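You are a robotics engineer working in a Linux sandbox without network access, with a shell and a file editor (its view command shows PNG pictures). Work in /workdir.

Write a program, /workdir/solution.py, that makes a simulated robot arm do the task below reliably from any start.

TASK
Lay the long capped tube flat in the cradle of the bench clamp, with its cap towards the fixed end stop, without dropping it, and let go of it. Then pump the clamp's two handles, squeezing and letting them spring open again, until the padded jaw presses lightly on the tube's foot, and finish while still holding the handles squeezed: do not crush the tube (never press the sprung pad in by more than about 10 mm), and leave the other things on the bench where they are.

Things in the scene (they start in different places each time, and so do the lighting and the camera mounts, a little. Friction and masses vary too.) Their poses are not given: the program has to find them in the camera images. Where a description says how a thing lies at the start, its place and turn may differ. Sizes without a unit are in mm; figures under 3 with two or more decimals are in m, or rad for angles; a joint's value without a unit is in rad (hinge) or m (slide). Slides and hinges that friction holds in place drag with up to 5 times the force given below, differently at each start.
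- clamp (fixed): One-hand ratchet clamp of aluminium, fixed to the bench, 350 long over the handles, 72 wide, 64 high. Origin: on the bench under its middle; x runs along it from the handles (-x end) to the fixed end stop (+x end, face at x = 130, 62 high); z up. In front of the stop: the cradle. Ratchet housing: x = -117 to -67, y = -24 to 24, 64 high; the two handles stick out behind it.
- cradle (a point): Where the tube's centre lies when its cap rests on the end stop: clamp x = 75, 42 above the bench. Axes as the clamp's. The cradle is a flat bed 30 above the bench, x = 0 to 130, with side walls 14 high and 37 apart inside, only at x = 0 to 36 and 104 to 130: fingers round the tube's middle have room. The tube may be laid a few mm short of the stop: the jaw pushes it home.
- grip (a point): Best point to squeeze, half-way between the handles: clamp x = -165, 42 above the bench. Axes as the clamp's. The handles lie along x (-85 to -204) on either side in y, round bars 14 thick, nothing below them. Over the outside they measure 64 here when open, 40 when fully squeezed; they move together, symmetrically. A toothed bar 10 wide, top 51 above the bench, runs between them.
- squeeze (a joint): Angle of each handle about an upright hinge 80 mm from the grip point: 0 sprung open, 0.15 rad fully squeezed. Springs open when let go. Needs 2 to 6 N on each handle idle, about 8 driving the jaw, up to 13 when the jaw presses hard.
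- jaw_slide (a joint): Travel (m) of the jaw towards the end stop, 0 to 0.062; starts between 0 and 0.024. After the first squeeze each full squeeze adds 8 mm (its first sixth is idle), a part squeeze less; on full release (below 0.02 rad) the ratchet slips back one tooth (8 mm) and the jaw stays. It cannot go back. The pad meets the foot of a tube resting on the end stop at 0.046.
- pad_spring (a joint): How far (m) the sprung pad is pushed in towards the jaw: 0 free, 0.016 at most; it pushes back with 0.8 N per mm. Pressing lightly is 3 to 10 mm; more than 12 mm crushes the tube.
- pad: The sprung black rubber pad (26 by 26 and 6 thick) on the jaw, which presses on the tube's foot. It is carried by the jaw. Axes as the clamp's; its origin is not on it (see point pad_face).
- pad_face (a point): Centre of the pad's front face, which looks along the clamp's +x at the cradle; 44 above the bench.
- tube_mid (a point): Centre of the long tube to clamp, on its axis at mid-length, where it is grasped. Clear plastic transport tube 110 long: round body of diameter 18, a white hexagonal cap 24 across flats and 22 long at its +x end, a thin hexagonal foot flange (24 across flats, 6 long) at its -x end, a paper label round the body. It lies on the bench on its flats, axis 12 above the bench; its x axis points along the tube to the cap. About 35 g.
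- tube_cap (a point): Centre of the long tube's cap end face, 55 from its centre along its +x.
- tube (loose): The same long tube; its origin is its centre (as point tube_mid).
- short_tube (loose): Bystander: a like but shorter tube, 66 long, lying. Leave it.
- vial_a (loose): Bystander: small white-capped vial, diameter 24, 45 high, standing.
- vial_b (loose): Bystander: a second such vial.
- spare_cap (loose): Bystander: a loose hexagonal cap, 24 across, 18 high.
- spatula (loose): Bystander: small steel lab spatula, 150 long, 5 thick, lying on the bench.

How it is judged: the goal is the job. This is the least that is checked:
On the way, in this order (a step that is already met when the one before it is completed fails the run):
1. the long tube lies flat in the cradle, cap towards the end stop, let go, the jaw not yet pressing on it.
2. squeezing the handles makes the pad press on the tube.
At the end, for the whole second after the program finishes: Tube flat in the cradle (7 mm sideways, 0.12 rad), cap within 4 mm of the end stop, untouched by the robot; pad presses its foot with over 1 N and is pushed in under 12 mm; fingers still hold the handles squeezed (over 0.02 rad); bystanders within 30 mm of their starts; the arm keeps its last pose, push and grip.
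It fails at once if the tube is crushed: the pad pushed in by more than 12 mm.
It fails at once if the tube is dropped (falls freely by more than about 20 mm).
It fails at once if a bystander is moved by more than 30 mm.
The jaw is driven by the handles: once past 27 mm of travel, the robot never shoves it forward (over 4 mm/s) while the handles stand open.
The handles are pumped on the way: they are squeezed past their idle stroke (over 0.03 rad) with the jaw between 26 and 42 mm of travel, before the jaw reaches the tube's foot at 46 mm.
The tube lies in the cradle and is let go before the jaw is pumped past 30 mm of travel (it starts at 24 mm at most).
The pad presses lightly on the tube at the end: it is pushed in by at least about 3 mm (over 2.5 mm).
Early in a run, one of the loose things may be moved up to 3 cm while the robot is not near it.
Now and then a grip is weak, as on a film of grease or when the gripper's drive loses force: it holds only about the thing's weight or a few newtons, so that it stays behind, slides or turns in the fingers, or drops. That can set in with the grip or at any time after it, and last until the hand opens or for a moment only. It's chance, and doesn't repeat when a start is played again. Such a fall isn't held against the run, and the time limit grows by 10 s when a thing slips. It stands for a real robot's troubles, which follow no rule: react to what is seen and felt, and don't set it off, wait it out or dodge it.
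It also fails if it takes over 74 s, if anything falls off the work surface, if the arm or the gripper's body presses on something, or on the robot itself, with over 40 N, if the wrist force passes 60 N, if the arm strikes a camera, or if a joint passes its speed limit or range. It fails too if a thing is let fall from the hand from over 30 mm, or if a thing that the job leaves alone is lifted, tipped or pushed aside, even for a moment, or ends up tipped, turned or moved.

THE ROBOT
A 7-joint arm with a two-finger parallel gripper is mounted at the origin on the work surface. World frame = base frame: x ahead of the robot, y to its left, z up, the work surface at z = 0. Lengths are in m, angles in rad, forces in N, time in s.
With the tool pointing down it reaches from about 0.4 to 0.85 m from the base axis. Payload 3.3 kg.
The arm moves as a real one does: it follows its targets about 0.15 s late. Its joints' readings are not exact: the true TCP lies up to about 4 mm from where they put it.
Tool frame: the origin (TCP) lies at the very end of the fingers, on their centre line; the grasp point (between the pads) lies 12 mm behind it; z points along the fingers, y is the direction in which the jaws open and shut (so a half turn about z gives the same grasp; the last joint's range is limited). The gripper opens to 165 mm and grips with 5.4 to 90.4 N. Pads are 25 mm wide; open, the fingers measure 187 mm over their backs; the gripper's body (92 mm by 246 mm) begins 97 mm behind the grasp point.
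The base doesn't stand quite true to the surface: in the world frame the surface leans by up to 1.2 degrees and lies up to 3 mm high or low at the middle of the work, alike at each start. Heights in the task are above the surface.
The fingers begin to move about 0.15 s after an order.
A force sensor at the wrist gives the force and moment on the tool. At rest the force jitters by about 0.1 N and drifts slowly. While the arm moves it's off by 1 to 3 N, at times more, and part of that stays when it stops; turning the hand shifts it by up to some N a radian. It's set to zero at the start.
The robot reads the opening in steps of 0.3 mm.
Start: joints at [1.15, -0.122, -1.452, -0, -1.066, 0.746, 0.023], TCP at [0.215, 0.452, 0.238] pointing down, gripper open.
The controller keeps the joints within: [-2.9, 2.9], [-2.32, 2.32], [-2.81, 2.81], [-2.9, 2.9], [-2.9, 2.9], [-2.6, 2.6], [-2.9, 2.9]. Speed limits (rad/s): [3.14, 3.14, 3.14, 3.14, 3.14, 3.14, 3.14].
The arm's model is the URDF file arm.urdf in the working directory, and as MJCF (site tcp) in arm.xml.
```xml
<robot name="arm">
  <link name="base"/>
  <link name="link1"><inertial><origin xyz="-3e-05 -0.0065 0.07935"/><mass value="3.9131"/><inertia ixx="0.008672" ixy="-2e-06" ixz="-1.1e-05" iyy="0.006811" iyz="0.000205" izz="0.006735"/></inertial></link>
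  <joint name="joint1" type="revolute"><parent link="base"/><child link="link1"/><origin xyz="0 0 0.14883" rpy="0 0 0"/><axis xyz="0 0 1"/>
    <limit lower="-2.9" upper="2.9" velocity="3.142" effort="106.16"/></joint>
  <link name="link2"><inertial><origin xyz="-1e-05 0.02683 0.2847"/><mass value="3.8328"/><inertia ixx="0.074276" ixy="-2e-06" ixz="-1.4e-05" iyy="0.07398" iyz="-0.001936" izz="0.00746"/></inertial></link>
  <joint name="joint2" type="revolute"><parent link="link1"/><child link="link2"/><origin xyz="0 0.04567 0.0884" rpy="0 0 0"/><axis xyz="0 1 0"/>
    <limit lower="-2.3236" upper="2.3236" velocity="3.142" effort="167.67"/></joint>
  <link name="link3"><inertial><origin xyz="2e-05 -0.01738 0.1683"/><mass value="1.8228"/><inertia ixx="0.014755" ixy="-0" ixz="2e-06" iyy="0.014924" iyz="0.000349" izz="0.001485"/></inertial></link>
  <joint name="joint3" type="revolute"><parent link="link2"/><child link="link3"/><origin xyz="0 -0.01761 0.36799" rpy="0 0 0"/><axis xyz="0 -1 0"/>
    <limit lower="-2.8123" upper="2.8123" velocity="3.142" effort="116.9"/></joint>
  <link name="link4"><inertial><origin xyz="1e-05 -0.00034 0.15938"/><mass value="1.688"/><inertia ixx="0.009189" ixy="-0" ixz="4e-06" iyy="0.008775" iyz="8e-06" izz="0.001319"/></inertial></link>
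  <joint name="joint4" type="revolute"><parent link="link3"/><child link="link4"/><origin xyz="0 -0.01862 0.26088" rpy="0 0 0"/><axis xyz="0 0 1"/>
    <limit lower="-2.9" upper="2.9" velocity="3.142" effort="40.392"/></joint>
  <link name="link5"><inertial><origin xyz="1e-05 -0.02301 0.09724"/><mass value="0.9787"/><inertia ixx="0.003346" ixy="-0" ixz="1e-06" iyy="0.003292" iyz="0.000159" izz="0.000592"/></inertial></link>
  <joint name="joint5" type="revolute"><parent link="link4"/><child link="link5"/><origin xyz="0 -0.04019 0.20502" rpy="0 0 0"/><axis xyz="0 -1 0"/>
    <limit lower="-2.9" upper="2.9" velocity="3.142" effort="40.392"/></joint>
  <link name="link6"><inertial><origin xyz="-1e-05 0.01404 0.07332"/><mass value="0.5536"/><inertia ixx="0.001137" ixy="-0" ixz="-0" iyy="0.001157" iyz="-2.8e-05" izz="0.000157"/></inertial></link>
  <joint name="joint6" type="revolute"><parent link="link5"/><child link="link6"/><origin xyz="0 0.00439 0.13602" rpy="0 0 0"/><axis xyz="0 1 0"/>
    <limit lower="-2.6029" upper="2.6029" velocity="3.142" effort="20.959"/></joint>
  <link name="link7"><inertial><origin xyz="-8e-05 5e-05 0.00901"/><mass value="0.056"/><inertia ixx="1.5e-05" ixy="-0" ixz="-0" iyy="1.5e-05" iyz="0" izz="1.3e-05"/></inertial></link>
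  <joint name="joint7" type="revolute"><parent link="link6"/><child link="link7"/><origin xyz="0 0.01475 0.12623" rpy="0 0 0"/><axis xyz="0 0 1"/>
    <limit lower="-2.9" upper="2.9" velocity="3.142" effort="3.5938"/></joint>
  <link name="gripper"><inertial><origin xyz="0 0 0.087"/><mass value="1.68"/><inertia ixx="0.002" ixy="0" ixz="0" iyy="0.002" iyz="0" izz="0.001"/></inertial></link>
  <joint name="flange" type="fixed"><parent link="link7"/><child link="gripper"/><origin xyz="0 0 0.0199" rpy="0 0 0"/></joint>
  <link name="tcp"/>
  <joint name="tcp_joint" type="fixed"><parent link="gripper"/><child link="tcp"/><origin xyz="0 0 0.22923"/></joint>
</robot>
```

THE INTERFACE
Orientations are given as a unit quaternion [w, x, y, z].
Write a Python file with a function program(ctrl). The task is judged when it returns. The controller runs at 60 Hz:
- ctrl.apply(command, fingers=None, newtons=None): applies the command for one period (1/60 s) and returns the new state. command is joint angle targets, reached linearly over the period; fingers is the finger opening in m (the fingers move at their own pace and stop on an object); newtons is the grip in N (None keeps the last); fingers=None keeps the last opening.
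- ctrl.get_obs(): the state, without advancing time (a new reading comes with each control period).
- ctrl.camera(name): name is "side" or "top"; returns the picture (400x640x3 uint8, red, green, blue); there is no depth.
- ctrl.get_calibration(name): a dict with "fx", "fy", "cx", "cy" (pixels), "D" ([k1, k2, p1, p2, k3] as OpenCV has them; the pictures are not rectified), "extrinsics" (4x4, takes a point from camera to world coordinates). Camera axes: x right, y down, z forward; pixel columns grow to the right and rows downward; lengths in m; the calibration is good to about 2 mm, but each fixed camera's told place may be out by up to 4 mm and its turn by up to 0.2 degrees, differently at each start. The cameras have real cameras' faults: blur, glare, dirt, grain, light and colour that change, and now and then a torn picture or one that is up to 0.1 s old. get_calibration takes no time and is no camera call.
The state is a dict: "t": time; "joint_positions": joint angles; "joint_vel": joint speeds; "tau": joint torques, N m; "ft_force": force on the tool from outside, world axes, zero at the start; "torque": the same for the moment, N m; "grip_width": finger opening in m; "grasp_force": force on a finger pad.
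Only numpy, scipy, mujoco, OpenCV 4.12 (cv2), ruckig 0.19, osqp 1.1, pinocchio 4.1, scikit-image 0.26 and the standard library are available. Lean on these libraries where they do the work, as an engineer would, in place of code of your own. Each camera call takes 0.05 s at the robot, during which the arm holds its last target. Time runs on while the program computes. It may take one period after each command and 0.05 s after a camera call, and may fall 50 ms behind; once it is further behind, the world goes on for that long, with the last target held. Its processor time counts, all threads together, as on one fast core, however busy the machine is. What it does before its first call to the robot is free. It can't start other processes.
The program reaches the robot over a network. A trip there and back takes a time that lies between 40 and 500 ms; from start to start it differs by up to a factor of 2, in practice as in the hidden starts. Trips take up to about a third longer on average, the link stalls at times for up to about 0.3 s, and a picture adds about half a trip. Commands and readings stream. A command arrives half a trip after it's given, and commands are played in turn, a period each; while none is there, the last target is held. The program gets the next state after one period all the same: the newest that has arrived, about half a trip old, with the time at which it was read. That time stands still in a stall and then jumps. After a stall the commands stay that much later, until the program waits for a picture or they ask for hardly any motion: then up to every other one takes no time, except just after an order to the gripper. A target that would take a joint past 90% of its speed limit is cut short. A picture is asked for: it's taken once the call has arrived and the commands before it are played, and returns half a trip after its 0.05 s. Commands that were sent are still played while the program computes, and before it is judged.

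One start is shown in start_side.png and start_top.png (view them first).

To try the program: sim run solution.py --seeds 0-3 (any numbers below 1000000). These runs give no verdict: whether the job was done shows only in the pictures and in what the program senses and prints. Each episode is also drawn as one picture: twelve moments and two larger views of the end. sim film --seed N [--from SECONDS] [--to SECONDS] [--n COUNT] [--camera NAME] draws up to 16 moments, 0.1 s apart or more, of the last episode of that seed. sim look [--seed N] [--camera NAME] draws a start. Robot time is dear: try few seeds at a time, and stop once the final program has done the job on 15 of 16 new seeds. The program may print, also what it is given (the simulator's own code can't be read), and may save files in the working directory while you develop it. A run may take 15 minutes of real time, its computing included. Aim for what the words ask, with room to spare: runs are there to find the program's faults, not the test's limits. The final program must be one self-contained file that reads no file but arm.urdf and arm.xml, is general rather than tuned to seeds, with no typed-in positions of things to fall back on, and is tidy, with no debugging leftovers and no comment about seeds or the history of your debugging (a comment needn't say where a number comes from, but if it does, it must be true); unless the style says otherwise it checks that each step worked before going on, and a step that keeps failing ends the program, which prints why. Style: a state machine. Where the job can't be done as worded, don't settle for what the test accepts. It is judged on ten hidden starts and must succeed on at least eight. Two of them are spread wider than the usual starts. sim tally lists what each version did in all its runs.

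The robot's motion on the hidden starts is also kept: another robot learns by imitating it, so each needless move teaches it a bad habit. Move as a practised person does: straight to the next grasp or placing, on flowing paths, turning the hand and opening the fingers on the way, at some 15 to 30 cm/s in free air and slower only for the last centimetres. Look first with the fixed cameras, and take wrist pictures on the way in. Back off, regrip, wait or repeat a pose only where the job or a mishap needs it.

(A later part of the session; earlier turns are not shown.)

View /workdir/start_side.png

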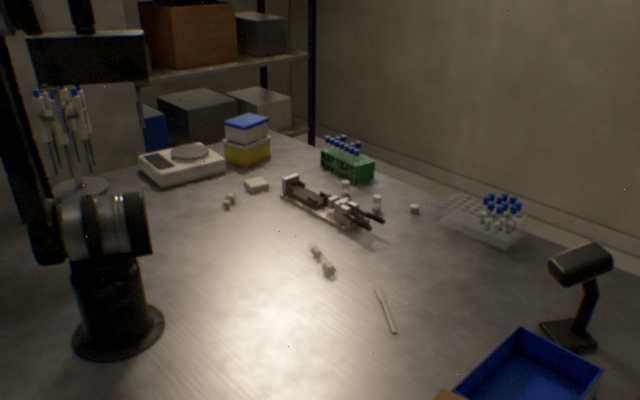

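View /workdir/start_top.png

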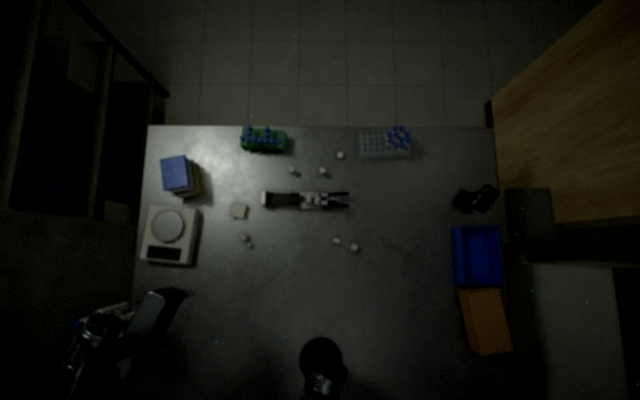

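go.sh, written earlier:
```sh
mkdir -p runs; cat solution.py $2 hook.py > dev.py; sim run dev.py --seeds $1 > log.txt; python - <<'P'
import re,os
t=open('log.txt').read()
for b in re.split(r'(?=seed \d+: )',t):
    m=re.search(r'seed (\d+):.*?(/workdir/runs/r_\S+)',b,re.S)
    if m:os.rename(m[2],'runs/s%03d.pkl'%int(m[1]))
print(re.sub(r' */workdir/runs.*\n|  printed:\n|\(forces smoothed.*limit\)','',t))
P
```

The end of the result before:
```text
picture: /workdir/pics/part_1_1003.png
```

View /workdir/pics/part_1_1003.png

```bash
cd /workdir && sed -n 330,620p solution.py
```

```bash
cd /workdir && sed -n 620,880p solution.py; cat go.sh hook.py
```

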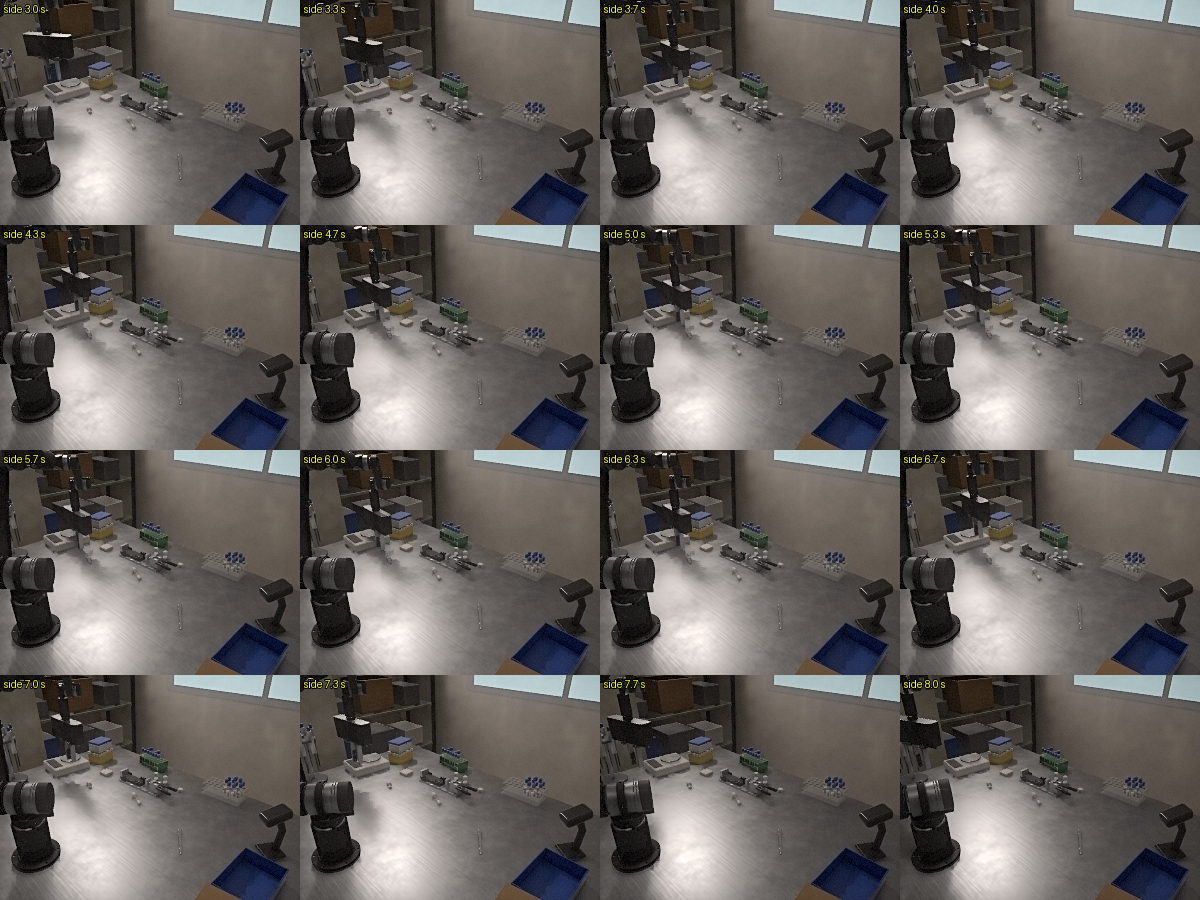

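```text
        for k, patch in enumerate(patches):
            index = np.r_[:n, n + 2 * k, n + 2 * k + 1]
            patch.model, patch.soften = model, soften
            patch.shade(pose, change[index[n:]])
            slopes = patch.slopes(pose, change[index[n:]], names)
            weighted = slopes.T * patch.weight / (6 * patch.noise ** 2)    # neighbouring pixels err alike
            hessian[np.ix_(index, index)] += weighted @ slopes
            gradient[index] += weighted @ patch.residual
        change += np.linalg.solve(hessian, gradient)
        pose = start._replace(**{name: getattr(start, name) + d for name, d in zip(names, change)})
    shifts = change[n:].reshape(-1, 2)
    for patch, shift in zip(patches, shifts):
        patch.soften = 0.0
        patch.shade(pose, shift)
    return Fit(pose, shifts, patches)


# ---------------------------------------------------------------- finding things

CELL = 4 * MM
GRID = np.stack(np.meshgrid(np.arange(0.24, 0.96, CELL), np.arange(-0.48, 0.48, CELL), indexing="ij"), -1)
GRID_POINTS = above_bench(GRID, 0.0)
HEIGHTS_ON_CLAMP = (26 * MM, 42 * MM, 56 * MM, 72 * MM)
REACHABLE = np.abs(np.linalg.norm(GRID, axis=-1) - 0.6) < 0.26

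FLAT = {"x": 0.03, "y": 0.03, "yaw": 0.3}
ANYHOW = {**FLAT, "height": 0.01, "pitch": 0.3}
ROUGH, FINE = (2.0, 1.5, 1.0), (1.0, 0.5, 0.0, 0.0, 0.0)

Sighting = namedtuple("Sighting", "score pose shifts")


def clamp_templates():
    """For each yaw, a filter that answers to the clamp's black bed and handles."""
    r = np.arange(-55, 56) * CELL / MM
    templates = []
    for yaw in np.radians(np.arange(0, 360, 5)):
        x = r[:, None] * np.cos(yaw) + r * np.sin(yaw)
        y = np.abs(r * np.cos(yaw) - r[:, None] * np.sin(yaw))
        dark = ((x > -10) & (x < 130) & (y < 25)) + 1.5 * ((x > -204) & (x < -120) & (np.abs(y - 25) < 7))
        templates.append((yaw, (blur(dark, 5) - blur(dark, 1)).astype(np.float32)))
    return templates


CLAMP_TEMPLATES = clamp_templates()


def find_clamp(views):
    contrast = 0
    for view in views:
        plan = view.sample(np.log(blur(view.grey, 0.7) + 8), above_bench(GRID, 38 * MM))
        plan = blur(plan, 1) - blur(plan, 8)
        contrast = contrast + np.tanh(plan / (2 * plan.std() + 1e-6))
    guesses = []
    for yaw, template in CLAMP_TEMPLATES:
        _, score, _, (column, row) = cv2.minMaxLoc(cv2.filter2D(contrast, -1, template))
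        guesses.append((score, Pose(*GRID[row, column], yaw, jaw=12 * MM)))
    rough = fit(views, CLAMP, max(guesses)[1], FLAT, 3 * MM, ROUGH)

    def explained(jaw):
        for patch, shift in zip(rough.patches, rough.shifts):
            patch.shade(rough.pose._replace(jaw=jaw), shift)
        return sum(patch.gain() for patch in rough.patches)

    start = rough.pose._replace(jaw=max(np.arange(2, 24, 5) * MM, key=explained))
    best = fit(views, CLAMP, start, {**FLAT, "yaw": 0.1, "jaw": 0.005}, 3 * MM, (1.5, *FINE, 0.0, 0.0))
    return Sighting(sum(patch.gain() for patch in best.patches), best.pose, best.shifts)


def lumpiness(view, radius):
    """For each pixel, the share of the detail round it that a lump of this radius, lit from any side, explains."""
    u, v = np.meshgrid(*[np.arange(-14, 15) / radius] * 2)

    def disc(down, size=1.0):
        return np.clip((size - np.hypot(u, v - down)) * radius + 0.5, 0, 1)

    lump, window = disc(0.0), disc(0.2, 2.4)
    shapes = [blur(s, LENS_BLUR) for s in (lump, lump * v, lump * u, disc(1.0) * (1 - lump))]
    basis = np.linalg.qr(np.stack([((s - blur(s, DETAIL_BLUR)) * window).ravel() for s in shapes], 1))[0]
    detail = view.detail()
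    plain, *shaded = (cv2.filter2D(detail, -1, b.reshape(u.shape)) ** 2 for b in basis.T)
    return (plain + 0.9 * sum(shaded)) / (cv2.filter2D(detail ** 2, -1, window) + window.sum())


def pooled(scores, burnt):
    """Sum of the views' scores, in which the others stand in for a view that glare has burnt out."""
    trust = 1 - 0.8 * np.minimum(1, 2 * np.array(burnt))
    return (trust * scores).sum(0) * len(trust) / np.maximum(trust.sum(0), 0.6 * len(trust))


def guess_tubes(views, region, heights):
    """Pairs of lumps as far apart as the tube's cap and label; which of them is the cap is left open.

    Most are taken from the views together, and a few from each alone, as the other may be blinded.
    """
    def lump_maps(view):
        radii = 13 * MM / view.pixel_size(above_bench(GRID, heights[0]))
        small, large = np.percentile(radii[region > 0], (15, 90))
        images, share = [lumpiness(view, r) for r in (small, large)], ((radii - small) / (large - small)).clip(0, 1)
        maps = [[view.sample(image, above_bench(GRID, height)) for image in images] for height in heights]
        return [(a + share * (b - a)).astype(np.float32) for a, b in maps]

    guesses = []
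    for height, *lumps in zip(heights, *map(lump_maps, views)):
        points = above_bench(GRID, height)
        together = pooled(lumps, [view.sample(view.burnt, points) for view in views]).astype(np.float32)
        guesses += lump_pairs(together, region, height, 4 if len(heights) == 1 else 2)
        if len(views) > 1 and len(heights) == 1:
            guesses += [guess for alone in lumps for guess in lump_pairs(alone, region, height, 2)]
    return list(dict.fromkeys(guesses))


def lump_pairs(lumps, region, height, count):
    yaws, scores = np.radians(np.arange(0, 180, 6)), []
    for yaw in yaws:
        rows, columns = heading(yaw) * (CAP_X - LABEL_X) / 2 / CELL
        a, b = (cv2.warpAffine(lumps, np.array([[1, 0, s * columns], [0, 1, s * rows]]), lumps.shape[::-1])
                for s in (-1, 1))
        scores.append(a * b)
    best, turn = np.max(scores, axis=0) * region, np.argmax(scores, axis=0)
    pairs = []
    for _ in range(count):
        row, column = np.unravel_index(best.argmax(), best.shape)
        pairs.append(Pose(*GRID[row, column], yaws[turn[row, column]], height).slid(-(CAP_X + LABEL_X) / 2))
        cv2.circle(best, (int(column), int(row)), 3, 0, -1)
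    return pairs


def end_for_end(pose):
    """The tube's pose with its cap and label swapped."""
    return pose.slid(CAP_X + LABEL_X)._replace(yaw=pose.yaw + np.pi, pitch=-pose.pitch)


def fit_tube(views, model, start, spread, softening, slack=1.5 * MM):
    """Fit the tube. It scores well only if both of its ends explain the pictures."""
    pose, shifts, patches = fit(views, model, start, spread, slack, softening)
    scores = []
    for patch in patches:
        cap, label = patch.view.project(pose.to_world([[CAP_X, 0, 0], [LABEL_X, 0, 0]]))
        cap_end = (np.argwhere(patch.used)[:, ::-1] + patch.low - (cap + label) / 2) @ (cap - label) > 0
        scores.append(np.dot(sorted([patch.gain(cap_end), patch.gain(~cap_end)]), [0.75, 0.25]))
    burnt = [patch.view.burnt[patch.crop].mean() for patch in patches]
    return Sighting(pooled(scores, burnt) / len(views), pose, shifts)


def is_short_tube(views, pose):
    """Whether the short tube explains the pictures round a sighting better than the long one."""
    def gain(model, start):
        patches = fit(views, model, start, FLAT, 1.5 * MM, (2.0, 1.0, 0.0), (TUBE_ON_BENCH, pose)).patches
        return sum(patch.gain() for patch in patches)

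    return max(gain(SHORT_TUBE, p.slid(5 * MM)) for p in (pose, end_for_end(pose))) > gain(TUBE_ON_BENCH, pose)


def find_tube(views, region, heights=(TUBE_AXIS,)):
    """The best sighting of the tube. `region` weighs each cell of the grid; 0 rules it out."""
    on_bench = heights == (TUBE_AXIS,)
    model, spread = (TUBE_ON_BENCH, FLAT) if on_bench else (TUBE, ANYHOW)

    def sight(start, softening):
        found = fit_tube(views, model, start, spread, softening)
        cell = np.round((found.pose.xy - GRID[0, 0]) / CELL).astype(int).clip(0, np.array(region.shape) - 1)
        return found._replace(score=found.score * region[tuple(cell)])

    rough = [sight(start, ROUGH) for guess in guess_tubes(views, region, heights)
             for start in (guess, end_for_end(guess))]
    rough.sort(key=score_of, reverse=True)
    while rough:
        best = max((sight(found.pose, FINE) for found in rough[:3]), key=score_of)
        if not (on_bench and is_short_tube(views, best.pose)):
            slides = (0,) if best.score > 0.65 else (-16, -5, 5, 16)
            others = [sight(sight(pose.slid(slide * MM), ROUGH).pose, FINE)
                      for pose in (best.pose, end_for_end(best.pose)) for slide in slides]
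            return max([best] + others, key=score_of)
        rough = [found for found in rough[1:] if np.linalg.norm(found.pose.xy - best.pose.xy) > 25 * MM]
    return Sighting(0.0, None, None)


def score_of(sighting):
    return sighting.score


def track(before, now, pose):
    """The tube's pose after it may have been slid on the bench, by matching its earlier picture; or None."""
    patch, reach = Patch(before, TUBE, pose, margin=4), 18
    earlier, later = (blur(view.detail(), 0.8) for view in (before, now))
    later = np.pad(later, reach)[tuple(slice(s.start, s.stop + 2 * reach) for s in patch.crop)]
    match = cv2.matchTemplate(later, earlier[patch.crop], cv2.TM_CCORR_NORMED, mask=patch.used.astype(np.float32))
    match = cv2.resize(np.nan_to_num(match, posinf=0, neginf=0), None, fx=5, fy=5, interpolation=cv2.INTER_LANCZOS4)
    _, likeness, _, peak = cv2.minMaxLoc(match)
    if likeness < 0.72:
        return None
    slopes = (now.project(above_bench(pose.xy + MM * np.eye(2), pose.height)) - now.project(pose.origin)).T / MM
    x, y = pose.xy + np.linalg.solve(slopes, (np.array(peak) + 0.5) / 5 - 0.5 - reach)
    return pose._replace(x=x, y=y)


# ---------------------------------------------------------------- the arm

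FREE_SPEED, NEAR_SPEED, SLOW_SPEED, TOUCH_SPEED = 0.30, 0.18, 0.05, 0.016
TURN_SPEED = 1.7
JOINT_STEP = 2.6 * DT


def progress(distance, speed):
    """Share of a jerk-limited straight move that is done after each period."""
    if distance < 1e-5:
        return np.ones(1)
    move, trajectory = InputParameter(1), Trajectory(1)
    move.target_position = [distance]
    move.max_velocity, move.max_acceleration, move.max_jerk = [speed], [0.8], [4.0]
    Ruckig(1).calculate(move, trajectory)
    times = np.minimum(np.arange(DT, trajectory.duration + DT, DT), trajectory.duration)
    return np.array([trajectory.at_time(t)[0][0] for t in times]) / distance


class Arm:
    """Moves the hand, which points straight at the bench. A hand pose is [x, y, z, yaw] of the TCP."""

    def __init__(self, ctrl):
        self.model = mujoco.MjModel.from_xml_path("arm.xml")
        self.data = mujoco.MjData(self.model)
        self.ctrl = ctrl
        self.state = ctrl.get_obs()
        self.joints = np.array(self.state["joint_positions"], float)
        position, axes = self.forward(self.joints)
        yaw = self.joints[0] - self.joints[6] + np.pi    # not wrapped: it keeps track of the last joint
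        self.target = np.r_[position, yaw + wrap(np.arctan2(axes[1, 0], axes[0, 0]) - yaw)]
        self.orders = {}

    @property
    def time(self):
        return self.state["t"]

    @property
    def width(self):
        return self.state["grip_width"]

    @property
    def grip(self):
        return self.state["grasp_force"]

    @property
    def force(self):
        return np.array(self.state["ft_force"])

    @property
    def position(self):
        return self.forward(self.state["joint_positions"])[0]

    def forward(self, joints):
        self.data.qpos[:] = joints
        mujoco.mj_kinematics(self.model, self.data)
        return self.data.site_xpos[0].copy(), self.data.site_xmat[0].reshape(3, 3).copy()

    def inverse(self, pose):
        wanted = bench_axes(pose[3]) * (1, -1, -1)
        joints, jacobian = self.joints.copy(), np.zeros((6, 7))
        for _ in range(2):
            position, axes = self.forward(joints)
            mujoco.mj_comPos(self.model, self.data)
            mujoco.mj_jacSite(self.model, self.data, jacobian[:3], jacobian[3:], 0)
            error = np.r_[pose[:3] - position, Rotation.from_matrix(wanted @ axes.T).as_rotvec()]
            joints += jacobian.T @ np.linalg.solve(jacobian @ jacobian.T + 1e-4 * np.eye(6), error)
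        return joints.clip(self.model.jnt_range[:, 0] + 0.03, self.model.jnt_range[:, 1] - 0.03)

    def fingers(self, opening, newtons=None):
        """Give the gripper an order with the next command."""
        self.orders = {"fingers": float(opening), "newtons": newtons}

    def step(self, pose=None):
        if pose is not None:
            self.target = np.array(pose, float)
            self.joints = self.joints + (self.inverse(self.target) - self.joints).clip(-JOINT_STEP, JOINT_STEP)
        self.state = self.ctrl.apply(self.joints, **self.orders)
        self.orders = {}

    def wait(self, done, seconds):
        """Hold still until `done()`, and say whether that came in time."""
        for _ in range(round(seconds / DT)):
            if done():
                return True
            self.step()
        return done()

    def settle(self, tolerance=1.5 * MM):
        return self.wait(lambda: np.linalg.norm(self.position - self.target[:3]) < tolerance, 0.8)

    def path(self, legs):
        """Poses along straight legs, given as (goal, speed), each starting before the last has ended."""
        at, ramps, end, previous = self.target, [], 0, 0
```

```text
        at, ramps, end, previous = self.target, [], 0, 0
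        for goal, speed in legs:
            change = goal - at
            ramp = progress(max(np.linalg.norm(change[:3]), abs(change[3]) * speed / TURN_SPEED), speed)
            begin = end - min(round(0.4 / DT), previous * 3 // 5, len(ramp) * 3 // 5)
            ramps.append((begin, ramp, change))
            at, end, previous = goal, begin + len(ramp), len(ramp)
        poses = np.tile(self.target, (end, 1))
        for begin, ramp, change in ramps:
            poses += np.outer(np.pad(ramp, (begin, end - begin - len(ramp)), constant_values=(0, 1)), change)
        return poses

    def move(self, *legs, until=lambda: False):
        """Follow the legs. Returns False if `until()` cut the move short."""
        for pose in self.path(legs):
            self.step(pose)
            if until():
                return False
        return True

    def relax(self):
        """Take the target back to where the hand is, so that it stops pushing."""
        self.move((np.r_[self.position, self.target[3]], FREE_SPEED))


class Touch:
    """The smoothed force on the hand, in given axes, counted from the moment this is made."""

    def __init__(self, arm, axes):
        self.arm, self.axes = arm, axes
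        self.zero, self.force = arm.force, np.zeros(3)

    def feel(self):
        self.force += 0.4 * ((self.arm.force - self.zero) @ self.axes - self.force)
        return self.force

    def give(self, ignore):
        """One period's sideways yield to the force along y, beyond `ignore` N."""
        excess = self.force[1] - np.clip(self.force[1], -ignore, ignore)
        return np.r_[self.axes[:, 1], 0.0] * np.clip(0.9 * MM * excess, -0.012, 0.012) * DT


# ---------------------------------------------------------------- feeling the pad through the handles

JAW_PER_WIDTH = 0.41       # jaw travel for each unit that the fingers close, while they drive it
GRIP_PER_PRESS = 410.0     # N on a finger for each m that the pad is pushed in
DRIVING_GRIP = 6.8         # N; the handles idle with less and drive the jaw with more
GRIP_PER_SPEED = 26.0      # N on a finger for each m/s at which the fingers close
DRIVING_WIDTH = 57 * MM    # the jaw is not driven at wider openings than this
JAW_STEP, JAW_AT_TUBE = 8 * MM, 46 * MM
PRESS_FELT, PRESS_ENOUGH = 2.0 * MM, 4.0 * MM


class PadGauge:
    """Tells how far the pad is pushed in from the grip that a stroke needs beyond that of a free stroke.

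    A stroke is a list of (opening, grip) readings.
    """

    def __init__(self):
        self.shut = 39 * MM    # opening at which the handles are pressed against their stop
        self.free = []         # strokes in which the jaw ran free
        self.curve = None      # their grip against the opening

    def driving(self, stroke):
        """The readings taken while the fingers were closing and the jaw was moving."""
        widths, grips = np.reshape(stroke, (-1, 2)).T
        keep = widths < np.minimum.accumulate(np.r_[np.inf, widths])[:-1]
        keep &= (widths < DRIVING_WIDTH) & (widths > self.shut + 2.5 * MM) & (grips > DRIVING_GRIP)
        if self.curve is not None:
            keep &= grips > self.curve(widths) - 1.5
        return widths[keep], grips[keep]

    def learn(self, stroke):
        """Add a stroke in which the pad met nothing. There is a curve once such strokes cover it."""
        self.free.append(stroke)
        for _ in range(2):    # the second pass leaves out readings from before the ratchet had caught
            widths, grips = np.hstack([self.driving(stroke) for stroke in self.free])
            if len(self.free) >= 2 and len(widths) >= 12 and np.ptp(widths) > 9 * MM:
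                self.curve = np.polynomial.Polynomial.fit(widths, grips, 2)

    @staticmethod
    def advance(stroke):
        """How far a stroke has driven the jaw."""
        widths, grips = np.array(stroke).T
        deepest = widths.argmin() + 1
        idle = widths[:deepest][grips[:deepest] < DRIVING_GRIP]
        return min(JAW_PER_WIDTH * (idle.min(initial=DRIVING_WIDTH + 3 * MM) - widths.min()), JAW_STEP)

    def felt_to_the_end(self, stroke):
        """False if the link or the grip failed over the end of a stroke, where the pad may have met the tube."""
        return np.sum(self.driving(stroke)[0] < self.shut + 8 * MM) >= 5

    def pressed(self, stroke, width):
        """The push that the pad has, or will have, at an opening; 0 until it is clearly felt."""
        if self.curve is None:
            return 0.0
        widths, grips = self.driving(stroke)
        if len(widths) < 4:
            return 0.0
        # Fit a ramp that begins where the pad meets the tube, on a small offset.
        onsets = np.arange(self.shut, 90 * MM, 0.25 * MM)
        ramps = GRIP_PER_PRESS * JAW_PER_WIDTH * np.maximum(0, onsets[:, None] - widths)
        errors = grips - self.curve(widths) - ramps
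        offsets = errors.sum(1, keepdims=True) / (len(widths) + 6)
        onset = onsets[np.argmin(((errors - offsets) ** 2).sum(1) + 6 * offsets[:, 0] ** 2)]
        if JAW_PER_WIDTH * (onset - widths[-1]) < PRESS_FELT:
            return 0.0
        return JAW_PER_WIDTH * (onset - max(width, self.shut))


# ---------------------------------------------------------------- the job

TIME_LIMIT = 72.0
TRIES = 4
SLIPPED = "the tube slipped from the fingers"

HOVER = 88                 # mm; TCP height at which a held tube clears everything on the bench
TIP_BELOW_AXIS = 8.5 * MM  # how far the fingertips reach below the held tube's axis
TUBE_OPENING, TUBE_GRIP = 40 * MM, 14.0
LAY_X, HOME_X, CRADLE_Z = 62, 75, 42
HANDLES_X, HANDLES_Z = -165, 32
HANDLES_OPENING, RELEASED, SQUEEZED, HANDLES_GRIP = 80 * MM, 73 * MM, 37 * MM, 36.0
IDLE_SPEED = 0.045         # of the fingers, until they meet the handles
MOST_STROKES = 11

# A stroke's speed, how far the order may run ahead of the fingers' last reading, and the push that ends it.
Pace = namedtuple("Pace", "speed lead limit")
BRISK, CAREFUL = Pace(0.030, 16 * MM, 9.5 * MM), Pace(0.009, 3.5 * MM, 6.0 * MM)

Hold = namedtuple("Hold", "explained gain slide tilt")


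class State(Enum):
    SURVEY = auto()
    APPROACH = auto()
    LOOK_NEARBY = auto()
    DESCEND = auto()
    GRIP = auto()
    CARRY = auto()
    LAY = auto()
    TAKE_HANDLES = auto()
    SQUEEZE = auto()
    RELEASE_HANDLES = auto()
    CONFIRM = auto()
    PUT_BACK = auto()
    SEARCH = auto()
    DONE = auto()


class Job:
    """The state machine: each state is a method that does its step, checks it and returns the next state."""

    def __init__(self, ctrl):
        self.ctrl, self.arm = ctrl, Arm(ctrl)
        self.shifts = {"side": np.zeros(2), "top": np.zeros(2)}
        self.setbacks = Counter()
        self.clamp = self.tube = None
        self.first_views = None    # the scene with an empty cradle
        self.tube_view = None      # the side view in which the tube was last found
        self.spot = None           # the tube's pose when it was first taken: a free place on the bench
        self.lay_yaw = None        # the hand's yaw at the clamp
        self.slide = self.tilt = 0.0    # of the tube in the fingers
        self.gauge, self.handle_touch = PadGauge(), None
        self.centre = 0.0          # the handles' middle as the arm feels it: y on the clamp
        self.strokes, self.pressed = 0, 0.0
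        self.jaw = 0.0             # the jaw's travel, as first seen and then reckoned from the strokes
        self.careful = False       # whether the pad may already touch the tube

    def run(self):
        state = State.SURVEY
        while state is not State.DONE:
            if self.arm.time > TIME_LIMIT + 10 * bool(self.setbacks[SLIPPED]):
                raise Failure(f"out of time before {state.name}")
            state = getattr(self, state.name.lower())()

    def setback(self, reason, state):
        """Note that a step failed and go on to `state`, unless it keeps failing."""
        self.setbacks[reason] += 1
        if self.setbacks[reason] >= TRIES:
            raise Failure(f"{reason}, {TRIES} times")
        print(f"{self.arm.time:.1f} s: {reason}")
        return state

    # ---- helpers

    def look(self, names=("side", "top"), shots=1):
        pictures = [[self.ctrl.camera(name) for name in names] for _ in range(shots)]
        return [View(self.ctrl.get_calibration(name), [row[k] for row in pictures], self.shifts[name])
                for k, name in enumerate(names)]

    def at_clamp(self, x, z):
        return np.r_[self.clamp.to_world(np.array([x, 0, z]) * MM), self.lay_yaw]

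    def at_handles(self, give=0.0):
        return self.at_clamp(HANDLES_X, HANDLES_Z) + np.r_[self.clamp.axes[:, 1], 0.0] * (self.centre + give)

    def raised(self, pose, height=HOVER):
        return np.r_[above_bench(pose[:2], height * MM), pose[3]]

    def near_clamp(self, points, margin):
        x, y, _ = np.moveaxis(self.clamp.to_local(points), -1, 0) / MM
        return (x > -204 - margin) & (x < 146 + margin) & (np.abs(y) < 36 + margin)

    def bench_region(self):
        """Where the tube may lie. Bystanders behind the clamp can mimic it, so it must show more clearly there."""
        y, base = self.clamp.to_local(GRID_POINTS)[..., 1], self.clamp.to_local(np.zeros(3))[1]
        return np.where(y * base > 0, 1.0, 0.6) * (REACHABLE & ~self.near_clamp(GRID_POINTS, 8))

    def find_on_bench(self, views):
        return find_tube([view.without(CLAMP, self.clamp) for view in views], self.bench_region())

    def changes(self, views):
        return [view.minus(first) for view, first in zip(views, self.first_views)]

    def adopt(self, found, views):
        self.tube, self.tube_view = found.pose, views[0].without(CLAMP, self.clamp)
        self.tube_view.shift = views[0].shift + found.shifts[0]

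    def grasp_pose(self):
        """The hand's pose on the tube. Of the two ways round, takes the one that turns the wrist least."""
        turn = wrap(self.clamp.yaw - self.tube.yaw)
        bearings = [np.arctan2(thing.y, thing.x) for thing in (self.tube, self.clamp)]

        def cost(way):
            yaw, turn = way
            last_joint = np.array(bearings) + np.pi - (yaw, yaw + turn)
            return abs(yaw - self.arm.target[3]) + abs(turn) + 100 * np.any(np.abs(last_joint) > 2.55)

        yaw, turn = min(((wrap(self.tube.yaw) + k * np.pi, t) for k in range(-2, 4)
                         for t in (turn, turn - np.copysign(2 * np.pi, turn))), key=cost)
        self.lay_yaw = yaw + turn
        return np.r_[above_bench(self.tube.xy, max(self.tube.height, TUBE_AXIS) - TIP_BELOW_AXIS), yaw]

    def hand_empty(self):
        return self.arm.width < 10 * MM

    def handles_shut(self):
        return self.arm.width < 43 * MM and self.arm.grip > 0.95 * HANDLES_GRIP

    def open_fingers(self):
        self.arm.fingers(TUBE_OPENING, TUBE_GRIP)
        self.arm.step()
        if not self.arm.wait(lambda: self.arm.width > 26 * MM, 1.5):
            raise Failure("the fingers do not open")

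    def tube_in_hand(self):
        """How far the tube has slid and tilted in the fingers, as far as the side camera can tell."""
        x, y, z, _ = self.arm.target
        hand = Pose(x, y, self.clamp.yaw, z - above_bench((x, y), 0.0)[2])
        held = hand._replace(height=hand.height + TIP_BELOW_AXIS)
        view = self.changes(self.look(("side",)))[0].without(HAND, hand)

        def sight(slide, pitch):
            start = held._replace(pitch=pitch).slid(slide)
            pose, shifts, (patch,) = fit([view], TUBE, start, {"pitch": 0.1}, 3 * MM, ROUGH)
            along = (view.project(pose.slid(MM).origin) - view.project(pose.origin)) / MM
            further = shifts[0] @ along / (along @ along)    # about half of this is the camera's error
            explained = np.abs(patch.target).sum() - np.abs(patch.residual).sum()
            return Hold(explained, patch.gain(), slide + further / 2, pose.pitch)

mkdir -p runs; cat solution.py $2 hook.py > dev.py; sim run dev.py --seeds $1 > log.txt; python - <<'P'
import re,os
t=open('log.txt').read()
for b in re.split(r'(?=seed \d+: )',t):
    m=re.search(r'seed (\d+):.*?(/workdir/runs/r_\S+)',b,re.S)
    if m:os.rename(m[2],'runs/s%03d.pkl'%int(m[1]))
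print(re.sub(r' */workdir/runs.*\n|  printed:\n|\(forces smoothed.*limit\)','',t))
P


import pickle
class Proxy:
    def __init__(s,c):s.c=c;s.log=[];s.pics=[];s.tag='';s.f=None
    def get_obs(s):return s.c.get_obs()
    def get_calibration(s,n):return s.c.get_calibration(n)
    def camera(s,n):
        p=s.c.camera(n);s.pics.append((s.tag,n,p,s.job.arm.target.copy()));return p
    def apply(s,q,fingers=None,newtons=None):
        st=s.c.apply(q,fingers,newtons)
        if fingers is not None:s.f=fingers
        s.log.append(dict(st,tag=s.tag,fing=s.f,cmd=s.job.arm.target.copy()));return st
def program(ctrl):
    P=Proxy(ctrl);J=Job(P);P.job=J;seq=[]
    for st in State:
        n=st.name.lower()
        if hasattr(J,n):
            def w(f=getattr(J,n),n=n):
                seq.append('%s@%.1f'%(n[:6],J.arm.time));P.tag='%s%d'%(n,len(seq));r=f()
                if n=='squeeze':seq.append('(%.1f|%.1f)'%(J.pressed*1e3,J.jaw*1e3-46))
                return r
            setattr(J,n,w)
    for n in('tube_in_hand','tube_in_cradle'):
        def w(f=getattr(J,n),n=n):
            r=f();seq.append('[%s]'%(np.round(r,3) if isinstance(r,tuple) else r));return r
        setattr(J,n,w)
    try:J.run()
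    except Failure as e:print('stopped',e)
    finally:
        print(' '.join(seq));cal={n:ctrl.get_calibration(n) for n in('side','top')}
        name='/workdir/runs/r_%.5f.pkl'%cal['top']['extrinsics'][0][3]
        pickle.dump(dict(log=P.log,pics=P.pics,cal=cal,clamp=tuple(J.clamp),tube=tuple(J.tube),shifts=J.shifts),open(name,'wb'));print(name)
```

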